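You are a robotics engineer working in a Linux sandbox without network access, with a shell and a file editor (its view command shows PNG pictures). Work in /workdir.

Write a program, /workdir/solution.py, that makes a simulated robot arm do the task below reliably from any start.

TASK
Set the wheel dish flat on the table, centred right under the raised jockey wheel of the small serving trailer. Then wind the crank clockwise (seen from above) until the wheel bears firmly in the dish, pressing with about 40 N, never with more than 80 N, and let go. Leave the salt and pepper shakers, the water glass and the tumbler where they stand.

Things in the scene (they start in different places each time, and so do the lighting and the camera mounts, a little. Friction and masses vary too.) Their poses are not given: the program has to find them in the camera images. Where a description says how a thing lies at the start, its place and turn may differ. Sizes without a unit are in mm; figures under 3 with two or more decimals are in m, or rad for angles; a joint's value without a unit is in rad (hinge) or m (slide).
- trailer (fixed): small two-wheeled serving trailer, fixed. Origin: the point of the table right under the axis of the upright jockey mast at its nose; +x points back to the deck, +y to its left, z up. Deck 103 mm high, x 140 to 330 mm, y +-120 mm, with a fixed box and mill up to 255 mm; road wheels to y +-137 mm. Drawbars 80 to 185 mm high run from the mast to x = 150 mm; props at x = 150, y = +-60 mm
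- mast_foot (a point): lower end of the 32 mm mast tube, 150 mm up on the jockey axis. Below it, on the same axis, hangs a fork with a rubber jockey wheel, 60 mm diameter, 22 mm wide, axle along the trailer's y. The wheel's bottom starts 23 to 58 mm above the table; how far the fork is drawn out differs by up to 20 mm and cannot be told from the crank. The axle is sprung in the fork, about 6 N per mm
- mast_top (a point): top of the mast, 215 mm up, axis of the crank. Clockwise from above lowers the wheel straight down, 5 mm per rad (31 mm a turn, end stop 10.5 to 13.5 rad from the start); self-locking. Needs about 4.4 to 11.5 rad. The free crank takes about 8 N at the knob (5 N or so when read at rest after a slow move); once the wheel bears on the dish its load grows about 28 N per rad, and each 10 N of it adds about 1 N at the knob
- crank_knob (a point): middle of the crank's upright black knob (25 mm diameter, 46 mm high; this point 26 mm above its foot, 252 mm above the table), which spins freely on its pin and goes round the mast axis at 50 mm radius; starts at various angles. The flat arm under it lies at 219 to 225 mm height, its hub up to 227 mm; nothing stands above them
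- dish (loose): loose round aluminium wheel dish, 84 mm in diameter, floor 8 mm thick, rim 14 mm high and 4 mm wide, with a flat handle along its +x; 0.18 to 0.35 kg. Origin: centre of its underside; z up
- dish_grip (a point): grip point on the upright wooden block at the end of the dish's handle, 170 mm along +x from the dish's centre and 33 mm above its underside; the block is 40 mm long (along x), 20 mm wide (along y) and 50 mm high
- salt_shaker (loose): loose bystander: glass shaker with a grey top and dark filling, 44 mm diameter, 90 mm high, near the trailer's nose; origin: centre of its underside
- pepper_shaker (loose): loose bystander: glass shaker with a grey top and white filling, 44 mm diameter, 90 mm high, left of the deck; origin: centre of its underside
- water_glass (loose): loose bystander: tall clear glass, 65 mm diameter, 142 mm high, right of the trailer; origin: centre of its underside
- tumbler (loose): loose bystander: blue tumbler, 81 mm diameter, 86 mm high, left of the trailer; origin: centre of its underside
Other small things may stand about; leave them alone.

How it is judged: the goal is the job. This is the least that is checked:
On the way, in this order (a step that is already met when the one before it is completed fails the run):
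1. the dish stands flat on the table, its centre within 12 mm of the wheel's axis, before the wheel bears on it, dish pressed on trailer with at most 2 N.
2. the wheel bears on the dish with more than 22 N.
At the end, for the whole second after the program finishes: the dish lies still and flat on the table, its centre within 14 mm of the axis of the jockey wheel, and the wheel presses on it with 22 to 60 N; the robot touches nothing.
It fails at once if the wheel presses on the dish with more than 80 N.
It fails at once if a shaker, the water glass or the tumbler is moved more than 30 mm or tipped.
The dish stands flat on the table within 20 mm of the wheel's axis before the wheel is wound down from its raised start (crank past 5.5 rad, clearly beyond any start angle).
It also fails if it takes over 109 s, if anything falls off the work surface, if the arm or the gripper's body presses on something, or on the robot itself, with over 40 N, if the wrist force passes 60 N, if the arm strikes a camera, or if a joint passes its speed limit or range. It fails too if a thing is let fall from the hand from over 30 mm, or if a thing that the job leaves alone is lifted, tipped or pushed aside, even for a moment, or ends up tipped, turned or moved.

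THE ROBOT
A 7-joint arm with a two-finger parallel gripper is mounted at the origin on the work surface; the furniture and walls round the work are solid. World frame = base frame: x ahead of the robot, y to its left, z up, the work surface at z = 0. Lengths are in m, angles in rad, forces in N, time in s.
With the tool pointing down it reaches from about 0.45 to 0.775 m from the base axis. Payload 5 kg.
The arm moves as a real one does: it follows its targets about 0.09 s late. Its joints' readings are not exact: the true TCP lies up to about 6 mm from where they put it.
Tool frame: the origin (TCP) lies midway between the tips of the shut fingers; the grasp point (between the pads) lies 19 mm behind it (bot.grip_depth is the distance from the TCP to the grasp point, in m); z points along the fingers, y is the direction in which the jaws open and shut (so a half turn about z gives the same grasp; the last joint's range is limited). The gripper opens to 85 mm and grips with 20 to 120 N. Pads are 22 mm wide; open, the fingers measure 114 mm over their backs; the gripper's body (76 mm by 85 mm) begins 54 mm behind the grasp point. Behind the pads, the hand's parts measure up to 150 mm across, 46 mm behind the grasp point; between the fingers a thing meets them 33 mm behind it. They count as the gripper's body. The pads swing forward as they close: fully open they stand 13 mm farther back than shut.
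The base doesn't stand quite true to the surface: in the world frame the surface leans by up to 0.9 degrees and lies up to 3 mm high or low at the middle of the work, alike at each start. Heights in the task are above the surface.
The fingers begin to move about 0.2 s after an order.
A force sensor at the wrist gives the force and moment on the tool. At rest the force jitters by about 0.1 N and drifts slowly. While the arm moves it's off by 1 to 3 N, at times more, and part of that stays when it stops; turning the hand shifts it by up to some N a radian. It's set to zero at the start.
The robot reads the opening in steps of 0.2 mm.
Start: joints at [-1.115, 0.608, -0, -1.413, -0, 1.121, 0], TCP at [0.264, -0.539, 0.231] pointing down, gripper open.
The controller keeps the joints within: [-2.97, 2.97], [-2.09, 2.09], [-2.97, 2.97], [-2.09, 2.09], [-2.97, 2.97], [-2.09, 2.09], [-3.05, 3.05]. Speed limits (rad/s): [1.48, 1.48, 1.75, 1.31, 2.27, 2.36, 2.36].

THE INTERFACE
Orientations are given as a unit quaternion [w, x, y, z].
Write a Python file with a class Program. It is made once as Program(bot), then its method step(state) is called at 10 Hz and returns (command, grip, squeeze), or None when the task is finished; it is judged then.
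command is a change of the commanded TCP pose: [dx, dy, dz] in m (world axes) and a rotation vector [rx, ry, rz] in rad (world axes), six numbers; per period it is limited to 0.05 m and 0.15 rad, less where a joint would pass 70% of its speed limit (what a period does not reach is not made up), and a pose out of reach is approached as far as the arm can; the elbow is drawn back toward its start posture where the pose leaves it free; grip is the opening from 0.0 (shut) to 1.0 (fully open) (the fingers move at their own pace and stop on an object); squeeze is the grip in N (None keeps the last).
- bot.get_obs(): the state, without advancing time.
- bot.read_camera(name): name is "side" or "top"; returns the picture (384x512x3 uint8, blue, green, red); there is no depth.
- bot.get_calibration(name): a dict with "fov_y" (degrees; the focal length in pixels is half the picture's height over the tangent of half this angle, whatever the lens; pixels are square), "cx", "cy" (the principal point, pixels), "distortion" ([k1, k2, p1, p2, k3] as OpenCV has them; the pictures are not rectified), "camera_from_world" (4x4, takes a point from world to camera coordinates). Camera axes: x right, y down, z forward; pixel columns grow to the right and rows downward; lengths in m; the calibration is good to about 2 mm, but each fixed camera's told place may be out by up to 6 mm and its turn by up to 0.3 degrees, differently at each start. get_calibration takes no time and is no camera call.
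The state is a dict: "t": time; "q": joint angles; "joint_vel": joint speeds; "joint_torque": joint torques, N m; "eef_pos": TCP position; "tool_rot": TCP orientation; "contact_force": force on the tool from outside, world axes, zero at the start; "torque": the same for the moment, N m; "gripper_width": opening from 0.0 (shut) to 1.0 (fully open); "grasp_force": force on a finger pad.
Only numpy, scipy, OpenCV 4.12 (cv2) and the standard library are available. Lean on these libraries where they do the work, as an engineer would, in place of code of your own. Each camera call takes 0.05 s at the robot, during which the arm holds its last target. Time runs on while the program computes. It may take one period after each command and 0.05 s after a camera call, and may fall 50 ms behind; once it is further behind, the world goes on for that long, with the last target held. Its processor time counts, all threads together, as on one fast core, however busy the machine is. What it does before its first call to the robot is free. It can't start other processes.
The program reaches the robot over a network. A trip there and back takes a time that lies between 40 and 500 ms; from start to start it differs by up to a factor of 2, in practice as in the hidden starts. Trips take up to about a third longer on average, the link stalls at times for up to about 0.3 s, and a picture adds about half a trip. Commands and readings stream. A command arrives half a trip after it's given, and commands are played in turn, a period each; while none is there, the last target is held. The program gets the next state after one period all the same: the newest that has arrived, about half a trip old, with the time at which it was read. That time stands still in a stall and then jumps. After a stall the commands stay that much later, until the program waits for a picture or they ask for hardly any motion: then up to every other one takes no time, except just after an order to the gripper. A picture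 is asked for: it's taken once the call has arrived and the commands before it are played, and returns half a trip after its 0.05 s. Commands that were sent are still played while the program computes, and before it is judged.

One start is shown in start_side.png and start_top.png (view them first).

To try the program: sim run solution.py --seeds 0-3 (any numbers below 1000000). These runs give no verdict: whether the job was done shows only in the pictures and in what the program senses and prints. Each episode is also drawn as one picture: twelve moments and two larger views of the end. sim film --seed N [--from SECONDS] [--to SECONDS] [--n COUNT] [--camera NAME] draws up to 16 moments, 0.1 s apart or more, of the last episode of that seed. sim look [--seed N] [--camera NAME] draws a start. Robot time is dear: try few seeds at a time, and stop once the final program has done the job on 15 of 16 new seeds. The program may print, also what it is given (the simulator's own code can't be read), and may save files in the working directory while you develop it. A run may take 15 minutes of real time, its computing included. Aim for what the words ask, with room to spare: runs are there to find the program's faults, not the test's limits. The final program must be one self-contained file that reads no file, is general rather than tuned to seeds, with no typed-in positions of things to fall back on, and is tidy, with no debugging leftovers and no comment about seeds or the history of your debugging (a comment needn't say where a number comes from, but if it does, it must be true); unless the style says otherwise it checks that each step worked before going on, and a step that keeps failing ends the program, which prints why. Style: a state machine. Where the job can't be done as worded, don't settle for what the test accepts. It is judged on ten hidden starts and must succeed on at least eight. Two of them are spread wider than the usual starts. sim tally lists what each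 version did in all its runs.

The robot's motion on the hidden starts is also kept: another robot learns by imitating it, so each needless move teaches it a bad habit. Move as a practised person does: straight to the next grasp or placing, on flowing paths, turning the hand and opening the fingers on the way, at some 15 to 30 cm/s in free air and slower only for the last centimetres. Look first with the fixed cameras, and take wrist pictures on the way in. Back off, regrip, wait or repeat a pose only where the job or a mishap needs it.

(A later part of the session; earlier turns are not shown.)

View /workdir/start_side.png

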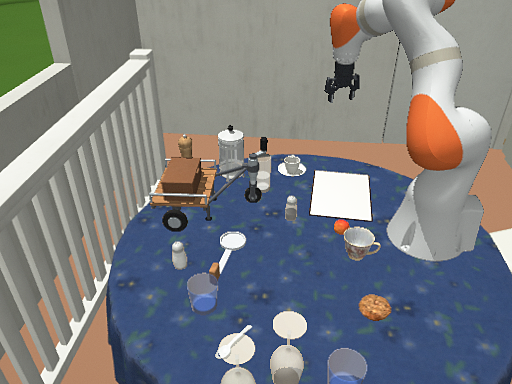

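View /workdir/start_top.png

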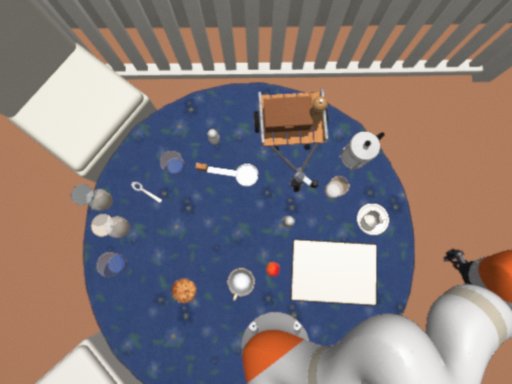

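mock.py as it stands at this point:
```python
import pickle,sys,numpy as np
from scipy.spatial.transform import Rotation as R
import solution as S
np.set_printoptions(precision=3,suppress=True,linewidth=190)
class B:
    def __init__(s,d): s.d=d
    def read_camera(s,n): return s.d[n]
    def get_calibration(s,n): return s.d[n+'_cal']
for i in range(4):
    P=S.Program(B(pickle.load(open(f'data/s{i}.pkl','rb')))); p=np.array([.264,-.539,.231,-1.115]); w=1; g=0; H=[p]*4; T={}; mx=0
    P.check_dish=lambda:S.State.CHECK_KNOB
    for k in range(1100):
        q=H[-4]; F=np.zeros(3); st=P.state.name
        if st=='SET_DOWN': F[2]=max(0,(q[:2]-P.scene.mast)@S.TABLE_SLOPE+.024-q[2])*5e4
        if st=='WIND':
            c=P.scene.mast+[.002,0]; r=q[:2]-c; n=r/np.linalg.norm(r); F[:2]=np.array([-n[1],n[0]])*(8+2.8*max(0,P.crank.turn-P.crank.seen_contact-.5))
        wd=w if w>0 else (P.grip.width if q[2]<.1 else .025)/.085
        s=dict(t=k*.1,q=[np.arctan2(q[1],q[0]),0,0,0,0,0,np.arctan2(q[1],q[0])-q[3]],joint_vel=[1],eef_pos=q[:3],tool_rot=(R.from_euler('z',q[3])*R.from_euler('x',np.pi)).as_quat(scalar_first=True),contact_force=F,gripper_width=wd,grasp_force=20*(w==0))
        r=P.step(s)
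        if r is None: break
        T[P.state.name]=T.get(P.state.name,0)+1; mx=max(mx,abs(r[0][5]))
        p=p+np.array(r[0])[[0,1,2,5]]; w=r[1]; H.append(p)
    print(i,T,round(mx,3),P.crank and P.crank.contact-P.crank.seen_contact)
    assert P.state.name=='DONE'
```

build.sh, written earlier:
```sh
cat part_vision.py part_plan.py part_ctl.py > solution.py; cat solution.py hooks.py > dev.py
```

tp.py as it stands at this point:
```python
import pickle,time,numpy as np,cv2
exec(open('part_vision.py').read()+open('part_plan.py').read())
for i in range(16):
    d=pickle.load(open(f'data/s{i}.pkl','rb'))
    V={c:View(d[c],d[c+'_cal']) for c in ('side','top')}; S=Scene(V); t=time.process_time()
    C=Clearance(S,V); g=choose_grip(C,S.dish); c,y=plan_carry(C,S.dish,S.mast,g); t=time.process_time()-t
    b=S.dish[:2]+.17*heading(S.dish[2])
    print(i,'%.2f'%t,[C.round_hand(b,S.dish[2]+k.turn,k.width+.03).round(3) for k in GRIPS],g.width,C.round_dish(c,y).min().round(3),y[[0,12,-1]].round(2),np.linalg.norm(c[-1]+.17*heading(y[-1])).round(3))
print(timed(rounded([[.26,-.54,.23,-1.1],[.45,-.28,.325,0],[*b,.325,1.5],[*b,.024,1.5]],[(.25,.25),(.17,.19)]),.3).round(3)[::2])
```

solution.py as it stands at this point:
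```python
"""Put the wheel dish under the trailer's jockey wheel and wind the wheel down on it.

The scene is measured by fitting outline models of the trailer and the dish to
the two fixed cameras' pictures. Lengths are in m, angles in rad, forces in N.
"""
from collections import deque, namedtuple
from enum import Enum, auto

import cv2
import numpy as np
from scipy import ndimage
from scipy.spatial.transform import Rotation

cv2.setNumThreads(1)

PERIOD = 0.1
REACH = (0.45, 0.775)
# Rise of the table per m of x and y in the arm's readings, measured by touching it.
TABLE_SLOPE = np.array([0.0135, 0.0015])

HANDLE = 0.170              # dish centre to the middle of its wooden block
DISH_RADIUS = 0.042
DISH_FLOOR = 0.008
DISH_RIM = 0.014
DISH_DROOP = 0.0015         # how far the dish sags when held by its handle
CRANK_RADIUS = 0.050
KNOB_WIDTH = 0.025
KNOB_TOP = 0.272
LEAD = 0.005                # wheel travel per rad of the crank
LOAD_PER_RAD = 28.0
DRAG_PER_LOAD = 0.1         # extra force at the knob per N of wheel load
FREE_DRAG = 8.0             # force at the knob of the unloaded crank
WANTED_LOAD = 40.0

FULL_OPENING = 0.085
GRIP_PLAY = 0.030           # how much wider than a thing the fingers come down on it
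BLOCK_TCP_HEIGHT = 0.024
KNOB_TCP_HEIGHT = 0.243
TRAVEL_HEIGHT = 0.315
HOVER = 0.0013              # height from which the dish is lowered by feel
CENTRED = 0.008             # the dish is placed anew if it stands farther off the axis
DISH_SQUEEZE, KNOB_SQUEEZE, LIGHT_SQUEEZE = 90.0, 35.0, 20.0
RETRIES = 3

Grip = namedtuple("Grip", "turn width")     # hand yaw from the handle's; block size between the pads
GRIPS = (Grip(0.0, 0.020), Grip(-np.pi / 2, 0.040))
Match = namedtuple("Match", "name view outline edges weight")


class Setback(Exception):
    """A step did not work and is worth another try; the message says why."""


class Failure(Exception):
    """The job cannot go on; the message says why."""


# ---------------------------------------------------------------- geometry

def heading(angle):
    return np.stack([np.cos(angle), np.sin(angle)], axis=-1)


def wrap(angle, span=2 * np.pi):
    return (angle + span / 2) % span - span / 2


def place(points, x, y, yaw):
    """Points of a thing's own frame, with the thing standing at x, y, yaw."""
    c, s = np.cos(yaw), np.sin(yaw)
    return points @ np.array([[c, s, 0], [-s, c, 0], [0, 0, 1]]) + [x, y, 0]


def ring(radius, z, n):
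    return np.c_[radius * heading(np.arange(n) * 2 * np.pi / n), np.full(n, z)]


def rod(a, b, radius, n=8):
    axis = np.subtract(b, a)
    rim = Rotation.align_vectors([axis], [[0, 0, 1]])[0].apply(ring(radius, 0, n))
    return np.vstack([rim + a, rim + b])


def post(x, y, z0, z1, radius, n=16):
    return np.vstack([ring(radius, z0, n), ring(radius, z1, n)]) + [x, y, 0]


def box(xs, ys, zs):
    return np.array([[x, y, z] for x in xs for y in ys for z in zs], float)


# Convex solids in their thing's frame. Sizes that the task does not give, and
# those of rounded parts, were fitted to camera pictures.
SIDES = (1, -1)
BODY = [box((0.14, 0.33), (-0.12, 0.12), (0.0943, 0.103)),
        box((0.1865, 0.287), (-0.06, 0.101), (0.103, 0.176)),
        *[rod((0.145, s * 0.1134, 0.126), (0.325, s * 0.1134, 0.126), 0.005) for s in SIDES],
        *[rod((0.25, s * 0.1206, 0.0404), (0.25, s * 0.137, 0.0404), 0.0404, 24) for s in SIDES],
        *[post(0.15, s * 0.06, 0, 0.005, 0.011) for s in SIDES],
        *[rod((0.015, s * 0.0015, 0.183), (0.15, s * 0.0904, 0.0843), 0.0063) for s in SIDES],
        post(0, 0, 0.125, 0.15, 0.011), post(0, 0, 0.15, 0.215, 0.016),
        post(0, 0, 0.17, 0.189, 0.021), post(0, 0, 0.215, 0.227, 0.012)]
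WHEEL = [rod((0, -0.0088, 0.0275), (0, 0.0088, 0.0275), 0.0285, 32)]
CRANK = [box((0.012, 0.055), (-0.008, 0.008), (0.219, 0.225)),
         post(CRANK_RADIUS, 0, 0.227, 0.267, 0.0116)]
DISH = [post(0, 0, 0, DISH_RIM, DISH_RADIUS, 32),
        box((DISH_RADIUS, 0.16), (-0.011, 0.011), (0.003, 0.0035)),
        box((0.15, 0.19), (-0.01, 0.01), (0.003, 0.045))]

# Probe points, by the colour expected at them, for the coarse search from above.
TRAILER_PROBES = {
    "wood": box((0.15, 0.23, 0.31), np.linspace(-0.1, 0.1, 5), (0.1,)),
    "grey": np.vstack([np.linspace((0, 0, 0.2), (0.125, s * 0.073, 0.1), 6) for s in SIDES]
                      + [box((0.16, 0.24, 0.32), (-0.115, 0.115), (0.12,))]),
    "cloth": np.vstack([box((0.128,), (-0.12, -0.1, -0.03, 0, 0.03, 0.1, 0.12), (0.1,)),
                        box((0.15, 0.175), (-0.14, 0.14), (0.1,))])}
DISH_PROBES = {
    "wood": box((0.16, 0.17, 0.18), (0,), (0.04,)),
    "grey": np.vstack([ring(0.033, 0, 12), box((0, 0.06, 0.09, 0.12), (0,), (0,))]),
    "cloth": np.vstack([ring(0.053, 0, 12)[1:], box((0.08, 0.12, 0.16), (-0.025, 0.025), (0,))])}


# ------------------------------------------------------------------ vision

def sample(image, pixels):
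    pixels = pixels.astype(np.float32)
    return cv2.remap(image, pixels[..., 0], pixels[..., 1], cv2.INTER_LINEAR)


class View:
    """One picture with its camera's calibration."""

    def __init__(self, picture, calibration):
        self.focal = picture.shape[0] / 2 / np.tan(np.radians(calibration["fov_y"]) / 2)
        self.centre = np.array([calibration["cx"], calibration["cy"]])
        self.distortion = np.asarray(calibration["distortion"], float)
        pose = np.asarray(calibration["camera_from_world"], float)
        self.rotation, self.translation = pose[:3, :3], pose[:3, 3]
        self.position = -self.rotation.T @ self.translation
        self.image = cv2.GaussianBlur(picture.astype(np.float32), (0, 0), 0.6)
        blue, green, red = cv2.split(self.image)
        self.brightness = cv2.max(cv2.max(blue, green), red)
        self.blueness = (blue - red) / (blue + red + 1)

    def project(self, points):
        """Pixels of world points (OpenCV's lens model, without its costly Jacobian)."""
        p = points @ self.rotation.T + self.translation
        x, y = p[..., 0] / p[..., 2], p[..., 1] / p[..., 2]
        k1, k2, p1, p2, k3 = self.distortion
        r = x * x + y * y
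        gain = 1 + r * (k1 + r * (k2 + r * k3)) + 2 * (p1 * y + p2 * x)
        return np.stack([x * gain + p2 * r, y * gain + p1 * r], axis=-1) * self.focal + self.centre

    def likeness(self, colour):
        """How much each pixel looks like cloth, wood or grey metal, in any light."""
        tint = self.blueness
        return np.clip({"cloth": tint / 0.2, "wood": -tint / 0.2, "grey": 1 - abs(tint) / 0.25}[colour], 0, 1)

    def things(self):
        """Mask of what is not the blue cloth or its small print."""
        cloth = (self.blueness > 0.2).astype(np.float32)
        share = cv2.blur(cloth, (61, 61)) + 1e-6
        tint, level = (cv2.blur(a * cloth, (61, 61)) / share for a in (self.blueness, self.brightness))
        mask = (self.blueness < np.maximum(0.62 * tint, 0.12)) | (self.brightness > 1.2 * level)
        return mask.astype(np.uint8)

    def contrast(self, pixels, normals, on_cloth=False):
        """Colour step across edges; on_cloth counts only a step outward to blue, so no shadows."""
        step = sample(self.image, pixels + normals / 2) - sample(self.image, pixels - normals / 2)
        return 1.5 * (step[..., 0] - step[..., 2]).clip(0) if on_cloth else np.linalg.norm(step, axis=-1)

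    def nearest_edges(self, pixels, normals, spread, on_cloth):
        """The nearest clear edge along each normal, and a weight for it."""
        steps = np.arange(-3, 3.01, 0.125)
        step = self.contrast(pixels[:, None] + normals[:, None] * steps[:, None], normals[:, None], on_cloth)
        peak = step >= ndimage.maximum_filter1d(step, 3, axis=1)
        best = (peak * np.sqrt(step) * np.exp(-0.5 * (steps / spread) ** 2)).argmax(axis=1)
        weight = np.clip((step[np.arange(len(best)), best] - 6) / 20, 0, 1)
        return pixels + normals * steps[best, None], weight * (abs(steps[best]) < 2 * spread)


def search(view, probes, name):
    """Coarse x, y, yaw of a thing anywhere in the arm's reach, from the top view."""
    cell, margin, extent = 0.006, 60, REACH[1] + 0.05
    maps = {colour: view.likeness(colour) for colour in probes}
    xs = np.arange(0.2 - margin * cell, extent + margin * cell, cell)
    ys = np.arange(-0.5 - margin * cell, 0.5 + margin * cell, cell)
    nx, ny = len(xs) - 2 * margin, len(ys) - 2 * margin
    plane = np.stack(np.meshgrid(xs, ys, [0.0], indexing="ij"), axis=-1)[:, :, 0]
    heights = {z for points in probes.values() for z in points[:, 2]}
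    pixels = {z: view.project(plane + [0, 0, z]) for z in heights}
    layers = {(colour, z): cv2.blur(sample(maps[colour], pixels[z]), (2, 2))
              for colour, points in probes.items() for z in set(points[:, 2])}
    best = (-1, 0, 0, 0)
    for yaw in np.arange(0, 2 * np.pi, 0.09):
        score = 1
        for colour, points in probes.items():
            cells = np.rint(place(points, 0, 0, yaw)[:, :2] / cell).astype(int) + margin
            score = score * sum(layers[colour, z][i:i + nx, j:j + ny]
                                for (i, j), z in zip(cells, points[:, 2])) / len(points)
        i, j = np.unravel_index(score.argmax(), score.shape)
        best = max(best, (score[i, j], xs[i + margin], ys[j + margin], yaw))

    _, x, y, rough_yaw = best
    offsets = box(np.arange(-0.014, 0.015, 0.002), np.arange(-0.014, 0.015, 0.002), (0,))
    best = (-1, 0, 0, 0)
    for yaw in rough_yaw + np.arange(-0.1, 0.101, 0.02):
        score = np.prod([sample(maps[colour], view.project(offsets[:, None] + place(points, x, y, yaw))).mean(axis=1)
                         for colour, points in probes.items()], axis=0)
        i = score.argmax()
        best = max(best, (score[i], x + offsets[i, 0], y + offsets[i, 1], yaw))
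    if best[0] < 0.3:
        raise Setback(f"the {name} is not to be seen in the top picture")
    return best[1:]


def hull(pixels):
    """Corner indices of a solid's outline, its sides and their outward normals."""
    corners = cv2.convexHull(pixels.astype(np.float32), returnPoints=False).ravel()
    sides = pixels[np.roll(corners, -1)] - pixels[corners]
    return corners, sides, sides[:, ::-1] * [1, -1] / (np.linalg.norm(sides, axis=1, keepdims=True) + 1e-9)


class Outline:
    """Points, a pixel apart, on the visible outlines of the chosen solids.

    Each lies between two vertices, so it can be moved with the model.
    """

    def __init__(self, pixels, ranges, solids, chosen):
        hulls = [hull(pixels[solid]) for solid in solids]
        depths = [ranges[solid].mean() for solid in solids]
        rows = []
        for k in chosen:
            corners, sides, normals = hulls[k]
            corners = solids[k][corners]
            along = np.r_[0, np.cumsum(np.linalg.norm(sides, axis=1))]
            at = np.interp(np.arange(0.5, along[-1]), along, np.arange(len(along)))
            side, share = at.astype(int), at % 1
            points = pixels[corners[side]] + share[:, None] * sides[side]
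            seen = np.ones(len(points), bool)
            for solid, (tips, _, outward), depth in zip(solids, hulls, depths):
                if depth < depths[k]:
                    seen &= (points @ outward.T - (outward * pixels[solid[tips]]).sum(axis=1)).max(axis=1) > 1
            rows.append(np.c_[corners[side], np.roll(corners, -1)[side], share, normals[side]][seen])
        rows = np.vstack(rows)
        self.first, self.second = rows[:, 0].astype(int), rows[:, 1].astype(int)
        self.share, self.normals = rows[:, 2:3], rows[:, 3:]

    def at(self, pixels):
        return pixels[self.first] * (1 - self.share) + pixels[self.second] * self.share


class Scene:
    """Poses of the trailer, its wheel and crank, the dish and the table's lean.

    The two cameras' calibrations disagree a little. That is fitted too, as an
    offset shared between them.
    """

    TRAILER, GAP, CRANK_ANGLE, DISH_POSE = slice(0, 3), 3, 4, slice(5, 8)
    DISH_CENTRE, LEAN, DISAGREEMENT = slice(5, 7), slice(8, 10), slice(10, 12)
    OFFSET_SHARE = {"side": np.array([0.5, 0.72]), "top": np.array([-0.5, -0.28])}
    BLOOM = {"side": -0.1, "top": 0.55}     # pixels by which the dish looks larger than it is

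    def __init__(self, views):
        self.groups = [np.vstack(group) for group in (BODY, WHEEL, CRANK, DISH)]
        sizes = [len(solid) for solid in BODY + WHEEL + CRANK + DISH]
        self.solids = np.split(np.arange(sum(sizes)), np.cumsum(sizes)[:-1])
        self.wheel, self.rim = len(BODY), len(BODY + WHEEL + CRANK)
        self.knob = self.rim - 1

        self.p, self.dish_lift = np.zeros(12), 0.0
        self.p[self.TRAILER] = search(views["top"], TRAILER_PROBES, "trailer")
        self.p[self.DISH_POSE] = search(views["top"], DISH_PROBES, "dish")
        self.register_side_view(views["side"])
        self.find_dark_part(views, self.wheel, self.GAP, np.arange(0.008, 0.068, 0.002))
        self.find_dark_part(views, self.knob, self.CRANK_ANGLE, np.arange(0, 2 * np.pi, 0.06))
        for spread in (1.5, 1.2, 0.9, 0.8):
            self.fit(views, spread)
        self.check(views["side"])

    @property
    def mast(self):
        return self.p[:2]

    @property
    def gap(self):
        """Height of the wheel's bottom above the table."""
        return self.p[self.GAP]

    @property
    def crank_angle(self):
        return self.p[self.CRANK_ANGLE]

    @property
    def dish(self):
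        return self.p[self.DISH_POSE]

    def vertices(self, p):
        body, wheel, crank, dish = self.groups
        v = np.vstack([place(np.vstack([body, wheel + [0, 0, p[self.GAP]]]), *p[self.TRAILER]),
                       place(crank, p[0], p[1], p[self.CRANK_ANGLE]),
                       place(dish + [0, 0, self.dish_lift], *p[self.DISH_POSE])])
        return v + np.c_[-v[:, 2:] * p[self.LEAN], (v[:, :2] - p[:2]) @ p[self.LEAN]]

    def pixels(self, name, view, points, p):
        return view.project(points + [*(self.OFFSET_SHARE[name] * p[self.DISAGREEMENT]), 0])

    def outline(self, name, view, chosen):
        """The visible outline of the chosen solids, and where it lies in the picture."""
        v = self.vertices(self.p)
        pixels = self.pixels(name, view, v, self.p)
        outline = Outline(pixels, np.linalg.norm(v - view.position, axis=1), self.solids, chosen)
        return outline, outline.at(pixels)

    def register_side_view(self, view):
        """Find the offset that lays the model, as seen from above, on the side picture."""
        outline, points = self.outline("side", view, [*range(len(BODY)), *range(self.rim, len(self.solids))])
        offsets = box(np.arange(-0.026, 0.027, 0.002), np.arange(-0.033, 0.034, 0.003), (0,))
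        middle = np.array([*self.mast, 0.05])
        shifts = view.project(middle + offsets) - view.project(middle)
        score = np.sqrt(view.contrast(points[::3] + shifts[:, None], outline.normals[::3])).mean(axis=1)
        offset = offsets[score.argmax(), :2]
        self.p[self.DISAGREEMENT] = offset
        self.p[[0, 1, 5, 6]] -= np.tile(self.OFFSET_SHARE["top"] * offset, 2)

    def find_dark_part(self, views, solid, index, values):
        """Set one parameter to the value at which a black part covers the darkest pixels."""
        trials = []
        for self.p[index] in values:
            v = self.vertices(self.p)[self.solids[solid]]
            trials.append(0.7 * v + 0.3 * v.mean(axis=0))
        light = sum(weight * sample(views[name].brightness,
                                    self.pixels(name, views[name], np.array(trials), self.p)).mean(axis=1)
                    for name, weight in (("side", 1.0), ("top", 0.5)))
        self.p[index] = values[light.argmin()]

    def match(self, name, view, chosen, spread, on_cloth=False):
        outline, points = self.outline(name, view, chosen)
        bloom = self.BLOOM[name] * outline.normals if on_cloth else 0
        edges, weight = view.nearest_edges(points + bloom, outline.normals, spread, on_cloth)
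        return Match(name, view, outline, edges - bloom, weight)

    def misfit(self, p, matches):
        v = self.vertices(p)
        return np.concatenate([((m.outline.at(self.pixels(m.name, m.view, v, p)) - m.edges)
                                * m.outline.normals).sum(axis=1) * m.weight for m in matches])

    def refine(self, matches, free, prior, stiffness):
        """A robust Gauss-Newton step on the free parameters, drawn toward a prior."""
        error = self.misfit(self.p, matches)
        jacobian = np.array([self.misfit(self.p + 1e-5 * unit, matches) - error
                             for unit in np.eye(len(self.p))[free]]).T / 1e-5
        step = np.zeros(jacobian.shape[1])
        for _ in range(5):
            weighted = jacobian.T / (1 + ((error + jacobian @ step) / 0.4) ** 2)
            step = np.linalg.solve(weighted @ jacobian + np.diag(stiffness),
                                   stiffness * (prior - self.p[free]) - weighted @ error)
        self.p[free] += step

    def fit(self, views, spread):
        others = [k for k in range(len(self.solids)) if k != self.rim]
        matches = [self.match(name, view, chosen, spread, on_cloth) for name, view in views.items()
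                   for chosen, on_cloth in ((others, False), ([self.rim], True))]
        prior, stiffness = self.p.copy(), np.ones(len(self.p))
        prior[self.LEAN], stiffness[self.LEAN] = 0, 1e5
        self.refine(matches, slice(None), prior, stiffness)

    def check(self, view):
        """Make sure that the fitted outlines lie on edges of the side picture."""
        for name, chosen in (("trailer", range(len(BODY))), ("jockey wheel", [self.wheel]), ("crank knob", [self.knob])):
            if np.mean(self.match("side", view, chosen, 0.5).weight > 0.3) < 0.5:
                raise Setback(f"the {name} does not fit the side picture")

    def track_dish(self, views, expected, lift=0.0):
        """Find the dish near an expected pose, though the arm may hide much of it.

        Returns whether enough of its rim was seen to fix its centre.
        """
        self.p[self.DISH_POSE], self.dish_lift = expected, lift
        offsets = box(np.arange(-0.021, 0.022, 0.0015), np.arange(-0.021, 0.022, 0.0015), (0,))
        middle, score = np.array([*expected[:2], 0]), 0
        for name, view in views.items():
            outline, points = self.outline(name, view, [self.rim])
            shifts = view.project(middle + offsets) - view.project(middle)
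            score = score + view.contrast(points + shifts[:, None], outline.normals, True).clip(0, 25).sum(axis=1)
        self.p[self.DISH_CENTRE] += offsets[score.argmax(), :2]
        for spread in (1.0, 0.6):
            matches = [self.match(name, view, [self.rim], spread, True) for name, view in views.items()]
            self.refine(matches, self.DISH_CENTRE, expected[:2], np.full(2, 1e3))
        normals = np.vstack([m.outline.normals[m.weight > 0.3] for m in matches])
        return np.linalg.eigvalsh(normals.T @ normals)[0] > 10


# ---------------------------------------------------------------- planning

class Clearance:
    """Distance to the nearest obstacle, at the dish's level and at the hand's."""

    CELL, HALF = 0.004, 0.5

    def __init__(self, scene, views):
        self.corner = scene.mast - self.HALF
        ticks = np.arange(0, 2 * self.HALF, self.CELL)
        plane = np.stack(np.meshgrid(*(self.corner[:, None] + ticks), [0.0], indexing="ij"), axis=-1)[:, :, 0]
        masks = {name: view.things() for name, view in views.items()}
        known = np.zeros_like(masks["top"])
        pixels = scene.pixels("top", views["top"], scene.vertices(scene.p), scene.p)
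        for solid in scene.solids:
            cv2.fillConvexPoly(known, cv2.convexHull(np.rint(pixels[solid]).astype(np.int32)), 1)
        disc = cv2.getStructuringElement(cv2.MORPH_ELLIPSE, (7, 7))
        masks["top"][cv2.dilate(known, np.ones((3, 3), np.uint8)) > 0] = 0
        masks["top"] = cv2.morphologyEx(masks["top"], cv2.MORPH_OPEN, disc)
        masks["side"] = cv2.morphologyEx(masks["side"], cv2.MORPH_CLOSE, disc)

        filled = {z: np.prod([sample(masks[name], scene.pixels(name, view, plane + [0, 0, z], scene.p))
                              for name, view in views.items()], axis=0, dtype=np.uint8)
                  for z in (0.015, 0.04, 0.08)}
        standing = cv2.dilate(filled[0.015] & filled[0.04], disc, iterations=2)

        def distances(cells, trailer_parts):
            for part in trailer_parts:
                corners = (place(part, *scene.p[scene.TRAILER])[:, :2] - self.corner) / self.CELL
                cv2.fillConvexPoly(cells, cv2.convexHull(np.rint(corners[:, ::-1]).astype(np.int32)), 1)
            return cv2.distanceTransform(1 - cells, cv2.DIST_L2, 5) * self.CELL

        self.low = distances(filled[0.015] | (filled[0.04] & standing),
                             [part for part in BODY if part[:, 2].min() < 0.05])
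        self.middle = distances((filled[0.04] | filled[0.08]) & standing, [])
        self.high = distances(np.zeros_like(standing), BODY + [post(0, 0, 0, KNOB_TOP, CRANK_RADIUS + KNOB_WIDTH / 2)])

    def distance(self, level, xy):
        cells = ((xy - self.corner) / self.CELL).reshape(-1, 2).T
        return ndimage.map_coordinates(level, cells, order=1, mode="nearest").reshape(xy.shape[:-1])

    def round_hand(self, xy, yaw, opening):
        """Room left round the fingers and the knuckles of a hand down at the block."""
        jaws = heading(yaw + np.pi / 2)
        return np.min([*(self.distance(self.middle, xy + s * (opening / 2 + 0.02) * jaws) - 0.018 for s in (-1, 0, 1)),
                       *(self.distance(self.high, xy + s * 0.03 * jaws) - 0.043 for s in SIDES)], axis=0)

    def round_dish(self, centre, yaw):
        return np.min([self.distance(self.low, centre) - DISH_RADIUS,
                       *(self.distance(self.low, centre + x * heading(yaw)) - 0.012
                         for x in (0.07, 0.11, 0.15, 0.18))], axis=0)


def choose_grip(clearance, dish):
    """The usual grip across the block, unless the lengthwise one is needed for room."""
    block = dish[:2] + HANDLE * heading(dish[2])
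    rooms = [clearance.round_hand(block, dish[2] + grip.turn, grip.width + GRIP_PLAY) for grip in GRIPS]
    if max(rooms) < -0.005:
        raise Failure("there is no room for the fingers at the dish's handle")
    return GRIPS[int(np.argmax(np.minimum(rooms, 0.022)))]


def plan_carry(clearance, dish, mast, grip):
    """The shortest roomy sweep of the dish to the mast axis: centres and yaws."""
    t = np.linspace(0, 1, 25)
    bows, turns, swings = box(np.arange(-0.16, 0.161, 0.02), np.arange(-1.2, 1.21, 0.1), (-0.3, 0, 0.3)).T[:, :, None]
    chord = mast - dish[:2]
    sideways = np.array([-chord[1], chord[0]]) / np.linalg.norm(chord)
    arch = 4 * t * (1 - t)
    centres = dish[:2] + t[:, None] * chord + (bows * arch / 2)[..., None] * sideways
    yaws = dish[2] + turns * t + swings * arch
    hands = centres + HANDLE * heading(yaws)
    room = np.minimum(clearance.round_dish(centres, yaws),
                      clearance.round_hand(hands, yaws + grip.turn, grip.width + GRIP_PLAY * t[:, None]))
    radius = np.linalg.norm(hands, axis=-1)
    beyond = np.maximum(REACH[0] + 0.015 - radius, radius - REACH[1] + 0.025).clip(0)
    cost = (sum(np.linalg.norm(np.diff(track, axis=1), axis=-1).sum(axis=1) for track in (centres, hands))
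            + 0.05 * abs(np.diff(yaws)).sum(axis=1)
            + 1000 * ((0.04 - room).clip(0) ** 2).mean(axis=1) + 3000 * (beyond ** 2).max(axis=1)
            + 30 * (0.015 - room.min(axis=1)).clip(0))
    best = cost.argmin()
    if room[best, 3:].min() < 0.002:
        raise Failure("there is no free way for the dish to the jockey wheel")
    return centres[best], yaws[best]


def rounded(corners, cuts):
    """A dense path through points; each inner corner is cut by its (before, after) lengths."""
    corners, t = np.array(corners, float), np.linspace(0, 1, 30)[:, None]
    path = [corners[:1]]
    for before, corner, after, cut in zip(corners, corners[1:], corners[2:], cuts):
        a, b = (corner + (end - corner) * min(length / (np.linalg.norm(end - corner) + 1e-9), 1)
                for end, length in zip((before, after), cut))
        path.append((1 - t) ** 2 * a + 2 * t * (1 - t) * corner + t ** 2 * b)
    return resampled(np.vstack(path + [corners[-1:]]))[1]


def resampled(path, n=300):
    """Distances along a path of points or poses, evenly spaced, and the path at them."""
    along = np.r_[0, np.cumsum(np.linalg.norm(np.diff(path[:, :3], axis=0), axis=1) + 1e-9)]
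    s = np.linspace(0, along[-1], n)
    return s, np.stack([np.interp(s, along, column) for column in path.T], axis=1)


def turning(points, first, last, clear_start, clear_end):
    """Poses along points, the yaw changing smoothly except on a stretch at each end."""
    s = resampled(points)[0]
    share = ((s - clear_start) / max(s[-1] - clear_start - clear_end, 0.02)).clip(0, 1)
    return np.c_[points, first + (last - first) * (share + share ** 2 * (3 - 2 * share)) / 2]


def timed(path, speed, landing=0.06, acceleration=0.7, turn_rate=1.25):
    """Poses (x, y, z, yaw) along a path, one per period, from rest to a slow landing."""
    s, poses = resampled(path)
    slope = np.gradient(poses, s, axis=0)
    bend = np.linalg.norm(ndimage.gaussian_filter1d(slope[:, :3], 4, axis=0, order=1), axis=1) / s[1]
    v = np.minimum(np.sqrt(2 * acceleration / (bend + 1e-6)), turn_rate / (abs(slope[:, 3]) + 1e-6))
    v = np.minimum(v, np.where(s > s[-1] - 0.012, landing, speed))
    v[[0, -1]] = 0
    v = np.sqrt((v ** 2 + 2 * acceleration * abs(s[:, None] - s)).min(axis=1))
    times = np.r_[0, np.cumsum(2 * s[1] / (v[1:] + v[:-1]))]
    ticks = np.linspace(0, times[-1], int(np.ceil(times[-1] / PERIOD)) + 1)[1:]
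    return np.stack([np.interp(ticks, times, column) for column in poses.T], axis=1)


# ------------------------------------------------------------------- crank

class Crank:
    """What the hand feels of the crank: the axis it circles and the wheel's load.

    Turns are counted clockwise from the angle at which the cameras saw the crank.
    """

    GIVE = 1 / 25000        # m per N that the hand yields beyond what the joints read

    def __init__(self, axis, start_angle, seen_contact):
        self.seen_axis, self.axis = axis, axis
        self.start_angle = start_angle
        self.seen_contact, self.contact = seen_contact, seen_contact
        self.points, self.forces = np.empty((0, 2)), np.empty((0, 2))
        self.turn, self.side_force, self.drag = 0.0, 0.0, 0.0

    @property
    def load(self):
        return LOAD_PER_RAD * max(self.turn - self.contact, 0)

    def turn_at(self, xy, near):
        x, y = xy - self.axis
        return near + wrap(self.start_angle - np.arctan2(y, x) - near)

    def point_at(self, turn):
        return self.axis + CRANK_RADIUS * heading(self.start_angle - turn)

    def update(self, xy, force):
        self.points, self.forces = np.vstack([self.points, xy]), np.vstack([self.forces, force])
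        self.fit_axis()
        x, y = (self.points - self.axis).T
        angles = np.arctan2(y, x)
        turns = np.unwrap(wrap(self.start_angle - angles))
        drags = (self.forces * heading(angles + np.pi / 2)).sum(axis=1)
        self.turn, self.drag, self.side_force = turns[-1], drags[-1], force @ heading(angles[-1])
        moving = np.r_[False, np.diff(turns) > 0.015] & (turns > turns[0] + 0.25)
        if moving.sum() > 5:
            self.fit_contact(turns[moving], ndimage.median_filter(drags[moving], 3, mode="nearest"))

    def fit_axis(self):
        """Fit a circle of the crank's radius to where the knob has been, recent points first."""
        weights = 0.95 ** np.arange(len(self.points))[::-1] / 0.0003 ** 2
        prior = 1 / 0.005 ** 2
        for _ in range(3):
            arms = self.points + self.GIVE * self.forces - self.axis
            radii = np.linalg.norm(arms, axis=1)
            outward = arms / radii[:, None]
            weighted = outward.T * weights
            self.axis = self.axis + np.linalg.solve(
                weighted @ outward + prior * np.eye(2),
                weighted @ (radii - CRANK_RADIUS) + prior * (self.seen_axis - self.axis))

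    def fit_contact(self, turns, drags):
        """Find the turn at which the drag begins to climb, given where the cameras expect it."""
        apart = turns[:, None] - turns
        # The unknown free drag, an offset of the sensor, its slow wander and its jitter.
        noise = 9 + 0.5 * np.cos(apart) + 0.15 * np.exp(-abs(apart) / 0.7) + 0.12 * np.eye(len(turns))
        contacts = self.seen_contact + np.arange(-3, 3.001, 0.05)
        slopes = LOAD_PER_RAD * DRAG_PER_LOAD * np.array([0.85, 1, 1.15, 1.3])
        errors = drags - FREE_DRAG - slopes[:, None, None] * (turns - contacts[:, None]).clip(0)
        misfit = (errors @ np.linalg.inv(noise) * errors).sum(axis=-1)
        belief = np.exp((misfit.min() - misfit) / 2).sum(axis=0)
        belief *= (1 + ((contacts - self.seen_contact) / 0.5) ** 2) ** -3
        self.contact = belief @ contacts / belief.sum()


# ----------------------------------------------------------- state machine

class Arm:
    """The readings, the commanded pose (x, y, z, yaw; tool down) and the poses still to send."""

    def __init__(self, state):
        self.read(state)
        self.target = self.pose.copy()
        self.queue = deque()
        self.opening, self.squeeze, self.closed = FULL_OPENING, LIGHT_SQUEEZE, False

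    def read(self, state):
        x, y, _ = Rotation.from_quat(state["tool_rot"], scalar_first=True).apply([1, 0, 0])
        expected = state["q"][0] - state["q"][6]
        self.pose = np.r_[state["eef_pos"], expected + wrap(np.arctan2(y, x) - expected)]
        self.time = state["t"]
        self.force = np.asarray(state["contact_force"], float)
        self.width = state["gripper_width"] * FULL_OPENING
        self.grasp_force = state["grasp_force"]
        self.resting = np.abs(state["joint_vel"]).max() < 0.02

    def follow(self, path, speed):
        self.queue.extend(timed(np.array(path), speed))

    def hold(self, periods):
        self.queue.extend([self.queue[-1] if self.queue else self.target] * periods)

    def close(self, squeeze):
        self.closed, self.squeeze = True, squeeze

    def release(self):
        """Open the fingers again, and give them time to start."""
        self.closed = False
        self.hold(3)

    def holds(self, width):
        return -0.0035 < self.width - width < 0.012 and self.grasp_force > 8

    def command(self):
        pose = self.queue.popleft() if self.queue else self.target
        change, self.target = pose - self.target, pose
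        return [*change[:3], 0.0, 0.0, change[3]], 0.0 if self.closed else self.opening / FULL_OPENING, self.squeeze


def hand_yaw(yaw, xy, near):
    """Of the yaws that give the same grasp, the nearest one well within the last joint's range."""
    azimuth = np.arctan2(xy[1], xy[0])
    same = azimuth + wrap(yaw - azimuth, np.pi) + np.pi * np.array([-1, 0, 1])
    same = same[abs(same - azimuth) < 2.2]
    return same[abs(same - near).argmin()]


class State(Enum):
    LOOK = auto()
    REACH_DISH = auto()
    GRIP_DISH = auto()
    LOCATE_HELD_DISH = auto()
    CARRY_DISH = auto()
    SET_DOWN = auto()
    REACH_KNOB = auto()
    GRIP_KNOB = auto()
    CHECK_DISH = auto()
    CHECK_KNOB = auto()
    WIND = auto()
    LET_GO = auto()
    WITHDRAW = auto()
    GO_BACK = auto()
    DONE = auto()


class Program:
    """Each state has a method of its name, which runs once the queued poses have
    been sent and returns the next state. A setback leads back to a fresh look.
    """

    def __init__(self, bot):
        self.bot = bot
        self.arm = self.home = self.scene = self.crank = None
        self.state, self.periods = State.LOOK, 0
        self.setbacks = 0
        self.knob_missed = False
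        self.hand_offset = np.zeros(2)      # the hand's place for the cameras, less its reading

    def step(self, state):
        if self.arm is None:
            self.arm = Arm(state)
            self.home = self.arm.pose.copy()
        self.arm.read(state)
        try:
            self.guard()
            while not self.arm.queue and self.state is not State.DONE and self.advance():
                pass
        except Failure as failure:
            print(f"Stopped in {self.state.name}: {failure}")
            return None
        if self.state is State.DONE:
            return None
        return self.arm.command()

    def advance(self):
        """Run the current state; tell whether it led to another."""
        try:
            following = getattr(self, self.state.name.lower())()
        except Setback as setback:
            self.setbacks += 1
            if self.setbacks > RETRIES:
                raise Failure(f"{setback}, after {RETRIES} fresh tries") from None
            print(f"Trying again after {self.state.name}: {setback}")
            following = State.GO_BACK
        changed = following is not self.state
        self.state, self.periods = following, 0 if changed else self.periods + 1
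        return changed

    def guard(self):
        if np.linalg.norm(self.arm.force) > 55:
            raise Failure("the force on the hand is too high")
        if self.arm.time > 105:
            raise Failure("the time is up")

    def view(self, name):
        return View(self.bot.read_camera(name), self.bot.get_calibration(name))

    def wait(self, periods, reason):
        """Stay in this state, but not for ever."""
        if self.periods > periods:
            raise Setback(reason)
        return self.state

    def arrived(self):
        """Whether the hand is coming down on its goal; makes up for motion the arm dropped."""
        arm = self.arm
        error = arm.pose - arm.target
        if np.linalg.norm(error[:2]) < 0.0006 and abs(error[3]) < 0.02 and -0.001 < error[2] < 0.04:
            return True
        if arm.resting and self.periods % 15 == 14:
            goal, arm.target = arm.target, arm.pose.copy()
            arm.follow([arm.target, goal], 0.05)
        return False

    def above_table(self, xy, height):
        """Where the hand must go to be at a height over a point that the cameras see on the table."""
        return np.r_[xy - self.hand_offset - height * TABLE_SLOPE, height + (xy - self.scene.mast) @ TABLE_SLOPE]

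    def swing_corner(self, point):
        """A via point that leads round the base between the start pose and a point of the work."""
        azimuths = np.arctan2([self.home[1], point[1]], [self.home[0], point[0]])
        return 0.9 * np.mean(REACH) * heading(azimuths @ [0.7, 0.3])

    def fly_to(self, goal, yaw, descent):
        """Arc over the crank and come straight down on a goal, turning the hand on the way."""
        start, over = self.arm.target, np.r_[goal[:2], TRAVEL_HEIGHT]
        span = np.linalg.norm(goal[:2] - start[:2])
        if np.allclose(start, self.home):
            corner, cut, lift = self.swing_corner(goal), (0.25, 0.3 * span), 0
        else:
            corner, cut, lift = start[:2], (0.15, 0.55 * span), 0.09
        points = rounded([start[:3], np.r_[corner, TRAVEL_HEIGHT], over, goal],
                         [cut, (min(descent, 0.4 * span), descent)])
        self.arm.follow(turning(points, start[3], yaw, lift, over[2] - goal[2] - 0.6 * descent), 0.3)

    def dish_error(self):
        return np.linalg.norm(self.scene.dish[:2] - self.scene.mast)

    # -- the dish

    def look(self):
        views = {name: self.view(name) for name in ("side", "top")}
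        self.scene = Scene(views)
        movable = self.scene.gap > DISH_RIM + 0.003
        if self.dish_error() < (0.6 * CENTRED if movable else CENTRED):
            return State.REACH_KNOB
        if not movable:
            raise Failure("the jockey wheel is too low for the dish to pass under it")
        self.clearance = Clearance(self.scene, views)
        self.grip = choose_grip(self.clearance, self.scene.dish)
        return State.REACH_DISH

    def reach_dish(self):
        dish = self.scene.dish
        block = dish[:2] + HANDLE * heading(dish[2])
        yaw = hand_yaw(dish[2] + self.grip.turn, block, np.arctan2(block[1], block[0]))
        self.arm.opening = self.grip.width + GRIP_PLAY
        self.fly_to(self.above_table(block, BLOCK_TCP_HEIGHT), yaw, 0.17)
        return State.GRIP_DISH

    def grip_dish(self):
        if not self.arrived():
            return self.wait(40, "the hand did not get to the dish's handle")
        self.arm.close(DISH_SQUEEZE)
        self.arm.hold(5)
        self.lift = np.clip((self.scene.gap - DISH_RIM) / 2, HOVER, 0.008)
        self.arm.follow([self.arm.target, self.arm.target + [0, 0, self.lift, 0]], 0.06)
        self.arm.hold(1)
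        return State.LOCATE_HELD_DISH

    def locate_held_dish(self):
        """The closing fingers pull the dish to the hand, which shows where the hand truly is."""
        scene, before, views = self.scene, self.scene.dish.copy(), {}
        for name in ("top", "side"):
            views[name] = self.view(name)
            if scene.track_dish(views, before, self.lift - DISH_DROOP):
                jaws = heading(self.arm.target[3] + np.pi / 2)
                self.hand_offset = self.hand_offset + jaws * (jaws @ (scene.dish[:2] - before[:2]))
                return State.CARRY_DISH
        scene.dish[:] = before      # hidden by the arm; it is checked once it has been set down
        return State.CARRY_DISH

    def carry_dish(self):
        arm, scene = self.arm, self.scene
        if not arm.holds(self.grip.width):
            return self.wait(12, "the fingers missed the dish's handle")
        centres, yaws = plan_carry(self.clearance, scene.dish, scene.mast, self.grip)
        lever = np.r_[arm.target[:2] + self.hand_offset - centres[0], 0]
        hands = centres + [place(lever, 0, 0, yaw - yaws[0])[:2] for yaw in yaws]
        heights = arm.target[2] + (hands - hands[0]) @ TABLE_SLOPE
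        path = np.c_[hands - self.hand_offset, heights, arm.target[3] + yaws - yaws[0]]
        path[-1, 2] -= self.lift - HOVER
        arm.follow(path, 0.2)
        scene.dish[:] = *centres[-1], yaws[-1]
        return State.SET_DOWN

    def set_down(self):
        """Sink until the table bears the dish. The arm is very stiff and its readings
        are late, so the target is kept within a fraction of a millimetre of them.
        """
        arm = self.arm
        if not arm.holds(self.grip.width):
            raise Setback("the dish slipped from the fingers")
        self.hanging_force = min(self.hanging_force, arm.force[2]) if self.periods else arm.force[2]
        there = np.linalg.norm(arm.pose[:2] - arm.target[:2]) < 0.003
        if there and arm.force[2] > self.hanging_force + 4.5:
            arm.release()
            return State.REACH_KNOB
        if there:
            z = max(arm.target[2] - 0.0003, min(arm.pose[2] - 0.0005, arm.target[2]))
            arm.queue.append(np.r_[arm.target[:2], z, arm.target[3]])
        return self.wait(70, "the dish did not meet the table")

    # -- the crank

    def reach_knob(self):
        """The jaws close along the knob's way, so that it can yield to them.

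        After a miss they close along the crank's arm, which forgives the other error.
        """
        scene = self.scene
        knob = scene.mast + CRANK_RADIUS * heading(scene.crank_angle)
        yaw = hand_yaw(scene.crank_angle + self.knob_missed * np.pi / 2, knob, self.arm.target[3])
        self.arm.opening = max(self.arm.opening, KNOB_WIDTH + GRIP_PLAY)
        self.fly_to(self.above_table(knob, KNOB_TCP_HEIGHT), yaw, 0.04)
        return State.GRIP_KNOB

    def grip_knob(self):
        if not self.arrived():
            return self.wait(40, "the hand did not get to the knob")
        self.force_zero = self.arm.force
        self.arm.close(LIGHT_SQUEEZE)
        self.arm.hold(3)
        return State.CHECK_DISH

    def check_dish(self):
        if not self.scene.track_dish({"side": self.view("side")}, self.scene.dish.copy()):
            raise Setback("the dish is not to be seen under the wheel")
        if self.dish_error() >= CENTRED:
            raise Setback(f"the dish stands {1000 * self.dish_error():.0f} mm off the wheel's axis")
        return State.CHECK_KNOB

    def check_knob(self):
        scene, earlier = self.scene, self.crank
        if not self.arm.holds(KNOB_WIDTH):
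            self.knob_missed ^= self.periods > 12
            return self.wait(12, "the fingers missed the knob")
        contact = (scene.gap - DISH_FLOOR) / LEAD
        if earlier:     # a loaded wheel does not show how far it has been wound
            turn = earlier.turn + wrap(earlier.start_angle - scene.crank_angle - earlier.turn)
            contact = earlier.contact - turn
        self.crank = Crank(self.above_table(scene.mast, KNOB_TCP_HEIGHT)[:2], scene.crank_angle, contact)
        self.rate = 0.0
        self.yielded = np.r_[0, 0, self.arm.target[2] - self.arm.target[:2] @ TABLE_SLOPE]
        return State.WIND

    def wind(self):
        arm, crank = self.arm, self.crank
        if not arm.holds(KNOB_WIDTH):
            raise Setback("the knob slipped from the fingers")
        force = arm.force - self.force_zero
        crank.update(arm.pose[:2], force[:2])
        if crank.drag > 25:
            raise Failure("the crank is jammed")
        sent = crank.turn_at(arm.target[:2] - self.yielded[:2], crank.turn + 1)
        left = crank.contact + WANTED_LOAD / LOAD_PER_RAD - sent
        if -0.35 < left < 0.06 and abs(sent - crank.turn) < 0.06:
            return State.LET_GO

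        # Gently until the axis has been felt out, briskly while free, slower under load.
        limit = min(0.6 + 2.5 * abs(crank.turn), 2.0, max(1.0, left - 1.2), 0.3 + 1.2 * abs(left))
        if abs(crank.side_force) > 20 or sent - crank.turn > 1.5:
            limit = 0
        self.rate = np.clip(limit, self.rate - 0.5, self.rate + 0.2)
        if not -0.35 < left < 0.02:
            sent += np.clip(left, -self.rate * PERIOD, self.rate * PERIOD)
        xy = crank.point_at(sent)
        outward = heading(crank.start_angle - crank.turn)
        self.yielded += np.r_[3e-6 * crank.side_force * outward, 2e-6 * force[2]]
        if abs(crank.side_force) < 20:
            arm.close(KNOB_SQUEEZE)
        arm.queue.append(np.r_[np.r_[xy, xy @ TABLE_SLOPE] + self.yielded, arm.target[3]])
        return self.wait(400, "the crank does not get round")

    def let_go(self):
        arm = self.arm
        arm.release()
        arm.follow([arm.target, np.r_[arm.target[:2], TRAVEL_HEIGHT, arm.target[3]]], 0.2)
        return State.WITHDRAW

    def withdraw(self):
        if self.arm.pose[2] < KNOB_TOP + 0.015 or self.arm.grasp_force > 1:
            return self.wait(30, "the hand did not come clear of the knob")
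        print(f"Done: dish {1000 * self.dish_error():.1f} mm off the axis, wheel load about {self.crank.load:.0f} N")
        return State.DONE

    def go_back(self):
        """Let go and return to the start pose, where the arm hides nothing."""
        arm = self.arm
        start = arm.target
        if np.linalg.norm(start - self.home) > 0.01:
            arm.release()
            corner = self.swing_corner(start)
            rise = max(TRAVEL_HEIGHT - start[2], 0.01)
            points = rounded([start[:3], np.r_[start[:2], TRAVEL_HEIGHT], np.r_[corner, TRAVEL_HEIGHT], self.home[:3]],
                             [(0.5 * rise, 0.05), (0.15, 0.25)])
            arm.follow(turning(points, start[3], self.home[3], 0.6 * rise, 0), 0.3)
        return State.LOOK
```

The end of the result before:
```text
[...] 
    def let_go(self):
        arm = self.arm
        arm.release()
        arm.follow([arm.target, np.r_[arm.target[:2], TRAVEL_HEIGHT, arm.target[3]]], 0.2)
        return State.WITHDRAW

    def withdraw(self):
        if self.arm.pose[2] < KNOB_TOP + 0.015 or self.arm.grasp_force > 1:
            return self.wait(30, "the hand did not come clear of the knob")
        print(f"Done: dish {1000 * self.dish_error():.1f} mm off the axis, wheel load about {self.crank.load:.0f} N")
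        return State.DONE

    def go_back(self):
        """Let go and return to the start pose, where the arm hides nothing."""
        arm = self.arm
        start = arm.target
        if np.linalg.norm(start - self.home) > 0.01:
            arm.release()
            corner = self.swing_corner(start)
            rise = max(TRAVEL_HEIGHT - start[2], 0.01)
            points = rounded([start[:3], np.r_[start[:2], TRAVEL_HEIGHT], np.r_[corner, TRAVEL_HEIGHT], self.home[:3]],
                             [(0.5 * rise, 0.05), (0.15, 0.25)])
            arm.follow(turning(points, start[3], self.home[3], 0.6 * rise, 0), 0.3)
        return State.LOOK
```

```bash
cd /workdir; python3 - <<'E'
def rep(s,a,b):
    assert a in s,a
    return s.replace(a,b)
s=open('part_vision.py').read()
s=rep(s,"(self.blueness > 0.2)","(self.blueness > 0.12)")
s=rep(s,"np.maximum(0.62 * tint, 0.12)","np.maximum(0.65 * tint, 0.08)")
s=rep(s,".weight > 0.3) < 0.5:",".weight > 0.3) < 0.35:")
s=rep(s,'''        for name, chosen in (("trailer", range(len(BODY))), ("jockey wheel", [self.wheel]), ("crank knob", [self.knob])):
''','''        parts = {"trailer": range(len(BODY)), "jockey wheel": [self.wheel], "crank knob": [self.knob]}
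        for name, chosen in parts.items():
''')
s=rep(s,'''        score = np.prod([sample(maps[colour], view.project(offsets[:, None] + place(points, x, y, yaw))).mean(axis=1)
                         for colour, points in probes.items()], axis=0)
''','''        score = np.prod([sample(maps[colour], view.project(offsets[:, None] + place(points, x, y, yaw)))
                         .mean(axis=1) for colour, points in probes.items()], axis=0)
''')
s=rep(s,"Coarse x, y, yaw of a thing anywhere in the arm's reach, from the top view.","Coarse x, y, yaw of a thing anywhere in front of the arm, from the top view.")
s=rep(s,'''def box(xs, ys, zs):
''','''def box(xs, ys, zs):
    """All combinations of the coordinates: a box's corners, or a grid."""
''')
s=rep(s,"RETRIES = 3\n","LEAST_ROOM = -0.006         # the obstacle maps and the hand's footprint err on the large side\nRETRIES = 3\n")
s=rep(s,'''Grip = namedtuple("Grip", "turn width")     # hand yaw from the handle's; block size between the pads
''','''# A grip on the block: the hand's yaw from the handle's, and the size between the pads.
Grip = namedtuple("Grip", "turn width")
''')
open('part_vision.py','w').write(s)
s=open('part_plan.py').read()
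s=rep(s,"max(rooms) < -0.005","max(rooms) < LEAST_ROOM"); s=rep(s,"room[best, 3:].min() < 0.002","room[best, 3:].min() < LEAST_ROOM")
s=rep(s,'''"""Distance to the nearest obstacle, at the dish's level and at the hand's."""''','''"""Distance to the nearest obstacle at the levels of the dish, the fingers and the knuckles.

    A loose thing is wherever both cameras see something other than the cloth.
    Those on the dish's side of the trailer are lower than the knuckles.
    """''')
s=rep(s,'''        self.high = distances(np.zeros_like(standing), BODY + [post(0, 0, 0, KNOB_TOP, CRANK_RADIUS + KNOB_WIDTH / 2)])
''','''        crank_sweep = post(0, 0, 0, KNOB_TOP, CRANK_RADIUS + KNOB_WIDTH / 2)
        self.high = distances(np.zeros_like(standing), BODY + [crank_sweep])
''')
s=rep(s,'''        return np.min([*(self.distance(self.middle, xy + s * (opening / 2 + 0.02) * jaws) - 0.018 for s in (-1, 0, 1)),
''','''        finger = (opening / 2 + 0.02) * jaws
        return np.min([*(self.distance(self.middle, xy + s * finger) - 0.018 for s in (-1, 0, 1)),
''')
s=rep(s,'''    bows, turns, swings = box(np.arange(-0.16, 0.161, 0.02), np.arange(-1.2, 1.21, 0.1), (-0.3, 0, 0.3)).T[:, :, None]
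''','''    candidates = box(np.arange(-0.16, 0.161, 0.02), np.arange(-1.2, 1.21, 0.1), (-0.3, 0, 0.3))
    bows, turns, swings = candidates.T[:, :, None]
''')
open('part_plan.py','w').write(s)
s=open('part_ctl.py').read()
s=rep(s,'''        return [*change[:3], 0.0, 0.0, change[3]], 0.0 if self.closed else self.opening / FULL_OPENING, self.squeeze
''','''        grip = 0.0 if self.closed else self.opening / FULL_OPENING
        return [*change[:3], 0.0, 0.0, change[3]], grip, self.squeeze
''')
s=rep(s,'''        self.arm = self.home = self.scene = self.crank = None
        self.state, self.periods = State.LOOK, 0
        self.setbacks = 0
        self.knob_missed = False
        self.hand_offset = np.zeros(2)      # the hand's place for the cameras, less its reading
''','''        self.state, self.periods, self.setbacks = State.LOOK, 0, 0
        self.arm = self.home = None
        self.scene = self.clearance = self.grip = self.crank = None
        self.hand_offset = np.zeros(2)      # the hand's place for the cameras, less its reading
        self.lift = 0.0                     # height at which the dish is carried
        self.hanging_force = 0.0            # upward force on the hand while the dish hangs from it
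        self.knob_missed = False
        self.force_zero = np.zeros(3)       # the force reading just before the knob is gripped
        self.rate = 0.0                     # of the crank, rad/s
        self.yielded = np.zeros(3)          # the hand's offset from the knob's fitted circle
''')
s=rep(s,'''        return np.r_[xy - self.hand_offset - height * TABLE_SLOPE, height + (xy - self.scene.mast) @ TABLE_SLOPE]
''','''        level = (xy - self.scene.mast) @ TABLE_SLOPE
        return np.r_[xy - self.hand_offset - height * TABLE_SLOPE, level + height]
''')
a=s.index("        for name in (\"top\", \"side\"):"); b=s.index("        scene.dish[:] = before")
s=s[:a]+'''        yaw = self.arm.target[3]
        pads, jaws = heading(yaw), heading(yaw + np.pi / 2)
        for name in ("top", "side"):
            views[name] = self.view(name)
            seen = scene.track_dish(views, before, self.lift - DISH_DROOP)
            shift = scene.dish[:2] - before[:2]
            if seen and abs(shift @ pads) < 0.006 and abs(shift @ jaws) < GRIP_PLAY / 2:
                self.hand_offset = self.hand_offset + jaws * (shift @ jaws)
                return State.CARRY_DISH
'''+s[b:]
s=rep(s,'''            self.knob_missed ^= self.periods > 12
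''','''            if self.periods > 12:
                self.knob_missed = not self.knob_missed
''')
s=rep(s,'''    def wind(self):
''','''    def wind(self):
        """Lead the knob round its circle until the crank is far enough past the wheel's touchdown."""
''')
s=rep(s,'''        if -0.35 < left < 0.06 and abs(sent - crank.turn) < 0.06:
''','''        too_far = -left * LOAD_PER_RAD > 10
        if left < 0.06 and not too_far and abs(sent - crank.turn) < 0.06:
''')
s=rep(s,"if not -0.35 < left < 0.02:","if left > 0.02 or too_far:")
s=rep(s,'''        print(f"Done: dish {1000 * self.dish_error():.1f} mm off the axis, wheel load about {self.crank.load:.0f} N")
''','''        print(f"Done: the dish is {1000 * self.dish_error():.1f} mm off the axis, "
              f"the wheel's load is about {self.crank.load:.0f} N")
''')
s=rep(s,'''            corner = self.swing_corner(start)
''','''            over, corner = np.r_[start[:2], TRAVEL_HEIGHT], np.r_[self.swing_corner(start), TRAVEL_HEIGHT]
''')
s=rep(s,'''rounded([start[:3], np.r_[start[:2], TRAVEL_HEIGHT], np.r_[corner, TRAVEL_HEIGHT], self.home[:3]],
                             [(0.5 * rise, 0.05), (0.15, 0.25)])''','''rounded([start[:3], over, corner, self.home[:3]], [(0.5 * rise, 0.05), (0.15, 0.25)])''')
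open('part_ctl.py','w').write(s)
E
sh build.sh; cat > t8.py <<'E'
import pickle,glob,numpy as np,cv2
from solution import *
rng=np.random.default_rng(0)
M={'plain':lambda i:i,'dark':lambda i:i*.55,'bright':lambda i:i*1.35,'haze':lambda i:i*.8+45,'warm':lambda i:i*[.88,1,1.1],'cold':lambda i:i*[1.1,1,.9],'noise':lambda i:i+rng.normal(0,7,i.shape)}
Ds=[]
for f in sorted(glob.glob('data/s*.pkl')+['data/e%s.pkl'%n for n in (49576,51070,55350,56711,58089,60226,61921,61980)]):
    d=pickle.load(open(f,'rb')); Ds.append({p[1]:(p[2],d['cal'][p[1]]) for p in d['pics'][:2]} if 'pics' in d else {c:(d[c],d[c+'_cal']) for c in('side','top')})
ref={}
for m,fn in M.items():
    E=[];R=[]
    for k,d in enumerate(Ds):
        try:
            V={c:View(np.clip(fn(d[c][0].astype(float)),0,255).astype(np.uint8),d[c][1]) for c in d}; S=Scene(V); C=Clearance(S,V); g=choose_grip(C,S.dish); c,y=plan_carry(C,S.dish,S.mast,g)
            b=S.dish[:2]+.17*heading(S.dish[2]); v=np.r_[S.p[:8],min(C.distance(C.middle,b),.1),min(C.distance(C.low,S.mast),.1),g.width]; ref.setdefault(k,v); E.append(abs(wrap(v-ref[k])))
        except (Setback,Failure) as e: print(m,k,e)
    print(m,(np.max(E,0)*1e3).round(1))
print([(round(v[8],3),v[10]) for v in ref.values() if v[8]<.07])
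E
export OMP_NUM_THREADS=1; python3 mock.py | tail -2; python3 t8.py; awk 'length>115' solution.py
```

```text
Done: the dish is 0.0 mm off the axis, the wheel's load is about 39 N
3 {'GRIP_DISH': 46, 'LOCATE_HELD_DISH': 9, 'SET_DOWN': 35, 'REACH_KNOB': 3, 'GRIP_KNOB': 24, 'CHECK_DISH': 3, 'WIND': 74, 'WITHDRAW': 11} 0.123 0.47237454716547234
plain [0. 0. 0. 0. 0. 0. 0. 0. 0. 0. 0.]
dark [  0.2   0.5   2.1   0.6 101.4   0.2   0.4   1.2   0.2   1.6   0. ]
bright [ 0.2  0.3  1.5  0.4 27.8  0.3  0.4  1.6  0.2  2.4  0. ]
haze [1.000e-01 4.000e-01 1.100e+00 6.000e-01 1.398e+02 1.000e-01 2.000e-01
 1.000e+00 9.000e-01 8.000e-01 0.000e+00]
warm 0 there is no room for the fingers at the dish's handle
warm 9 there is no room for the fingers at the dish's handle
warm 10 there is no room for the fingers at the dish's handle
warm 15 there is no room for the fingers at the dish's handle
warm 20 there is no room for the fingers at the dish's handle
warm [1.000e-01 3.000e-01 1.400e+00 3.000e-01 1.747e+02 2.000e-01 3.000e-01
 1.900e+00 6.320e+01 2.640e+01 2.000e+01]
cold 11 there is no room for the fingers at the dish's handle
cold [ 0.3  0.3  1.3  0.6 16.6  0.5  1.2  3.1  0.7  3.2  0. ]
noise [1.000e-01 3.000e-01 1.500e+00 6.000e-01 1.086e+02 3.000e-01 5.000e-01
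 2.400e+00 3.180e+01 3.200e+00 0.000e+00]
[(np.float64(0.047), np.float64(0.04)), (np.float64(0.063), np.float64(0.02)), (np.float64(0.069), np.float64(0.02)), (np.float64(0.054), np.float64(0.04))]
```

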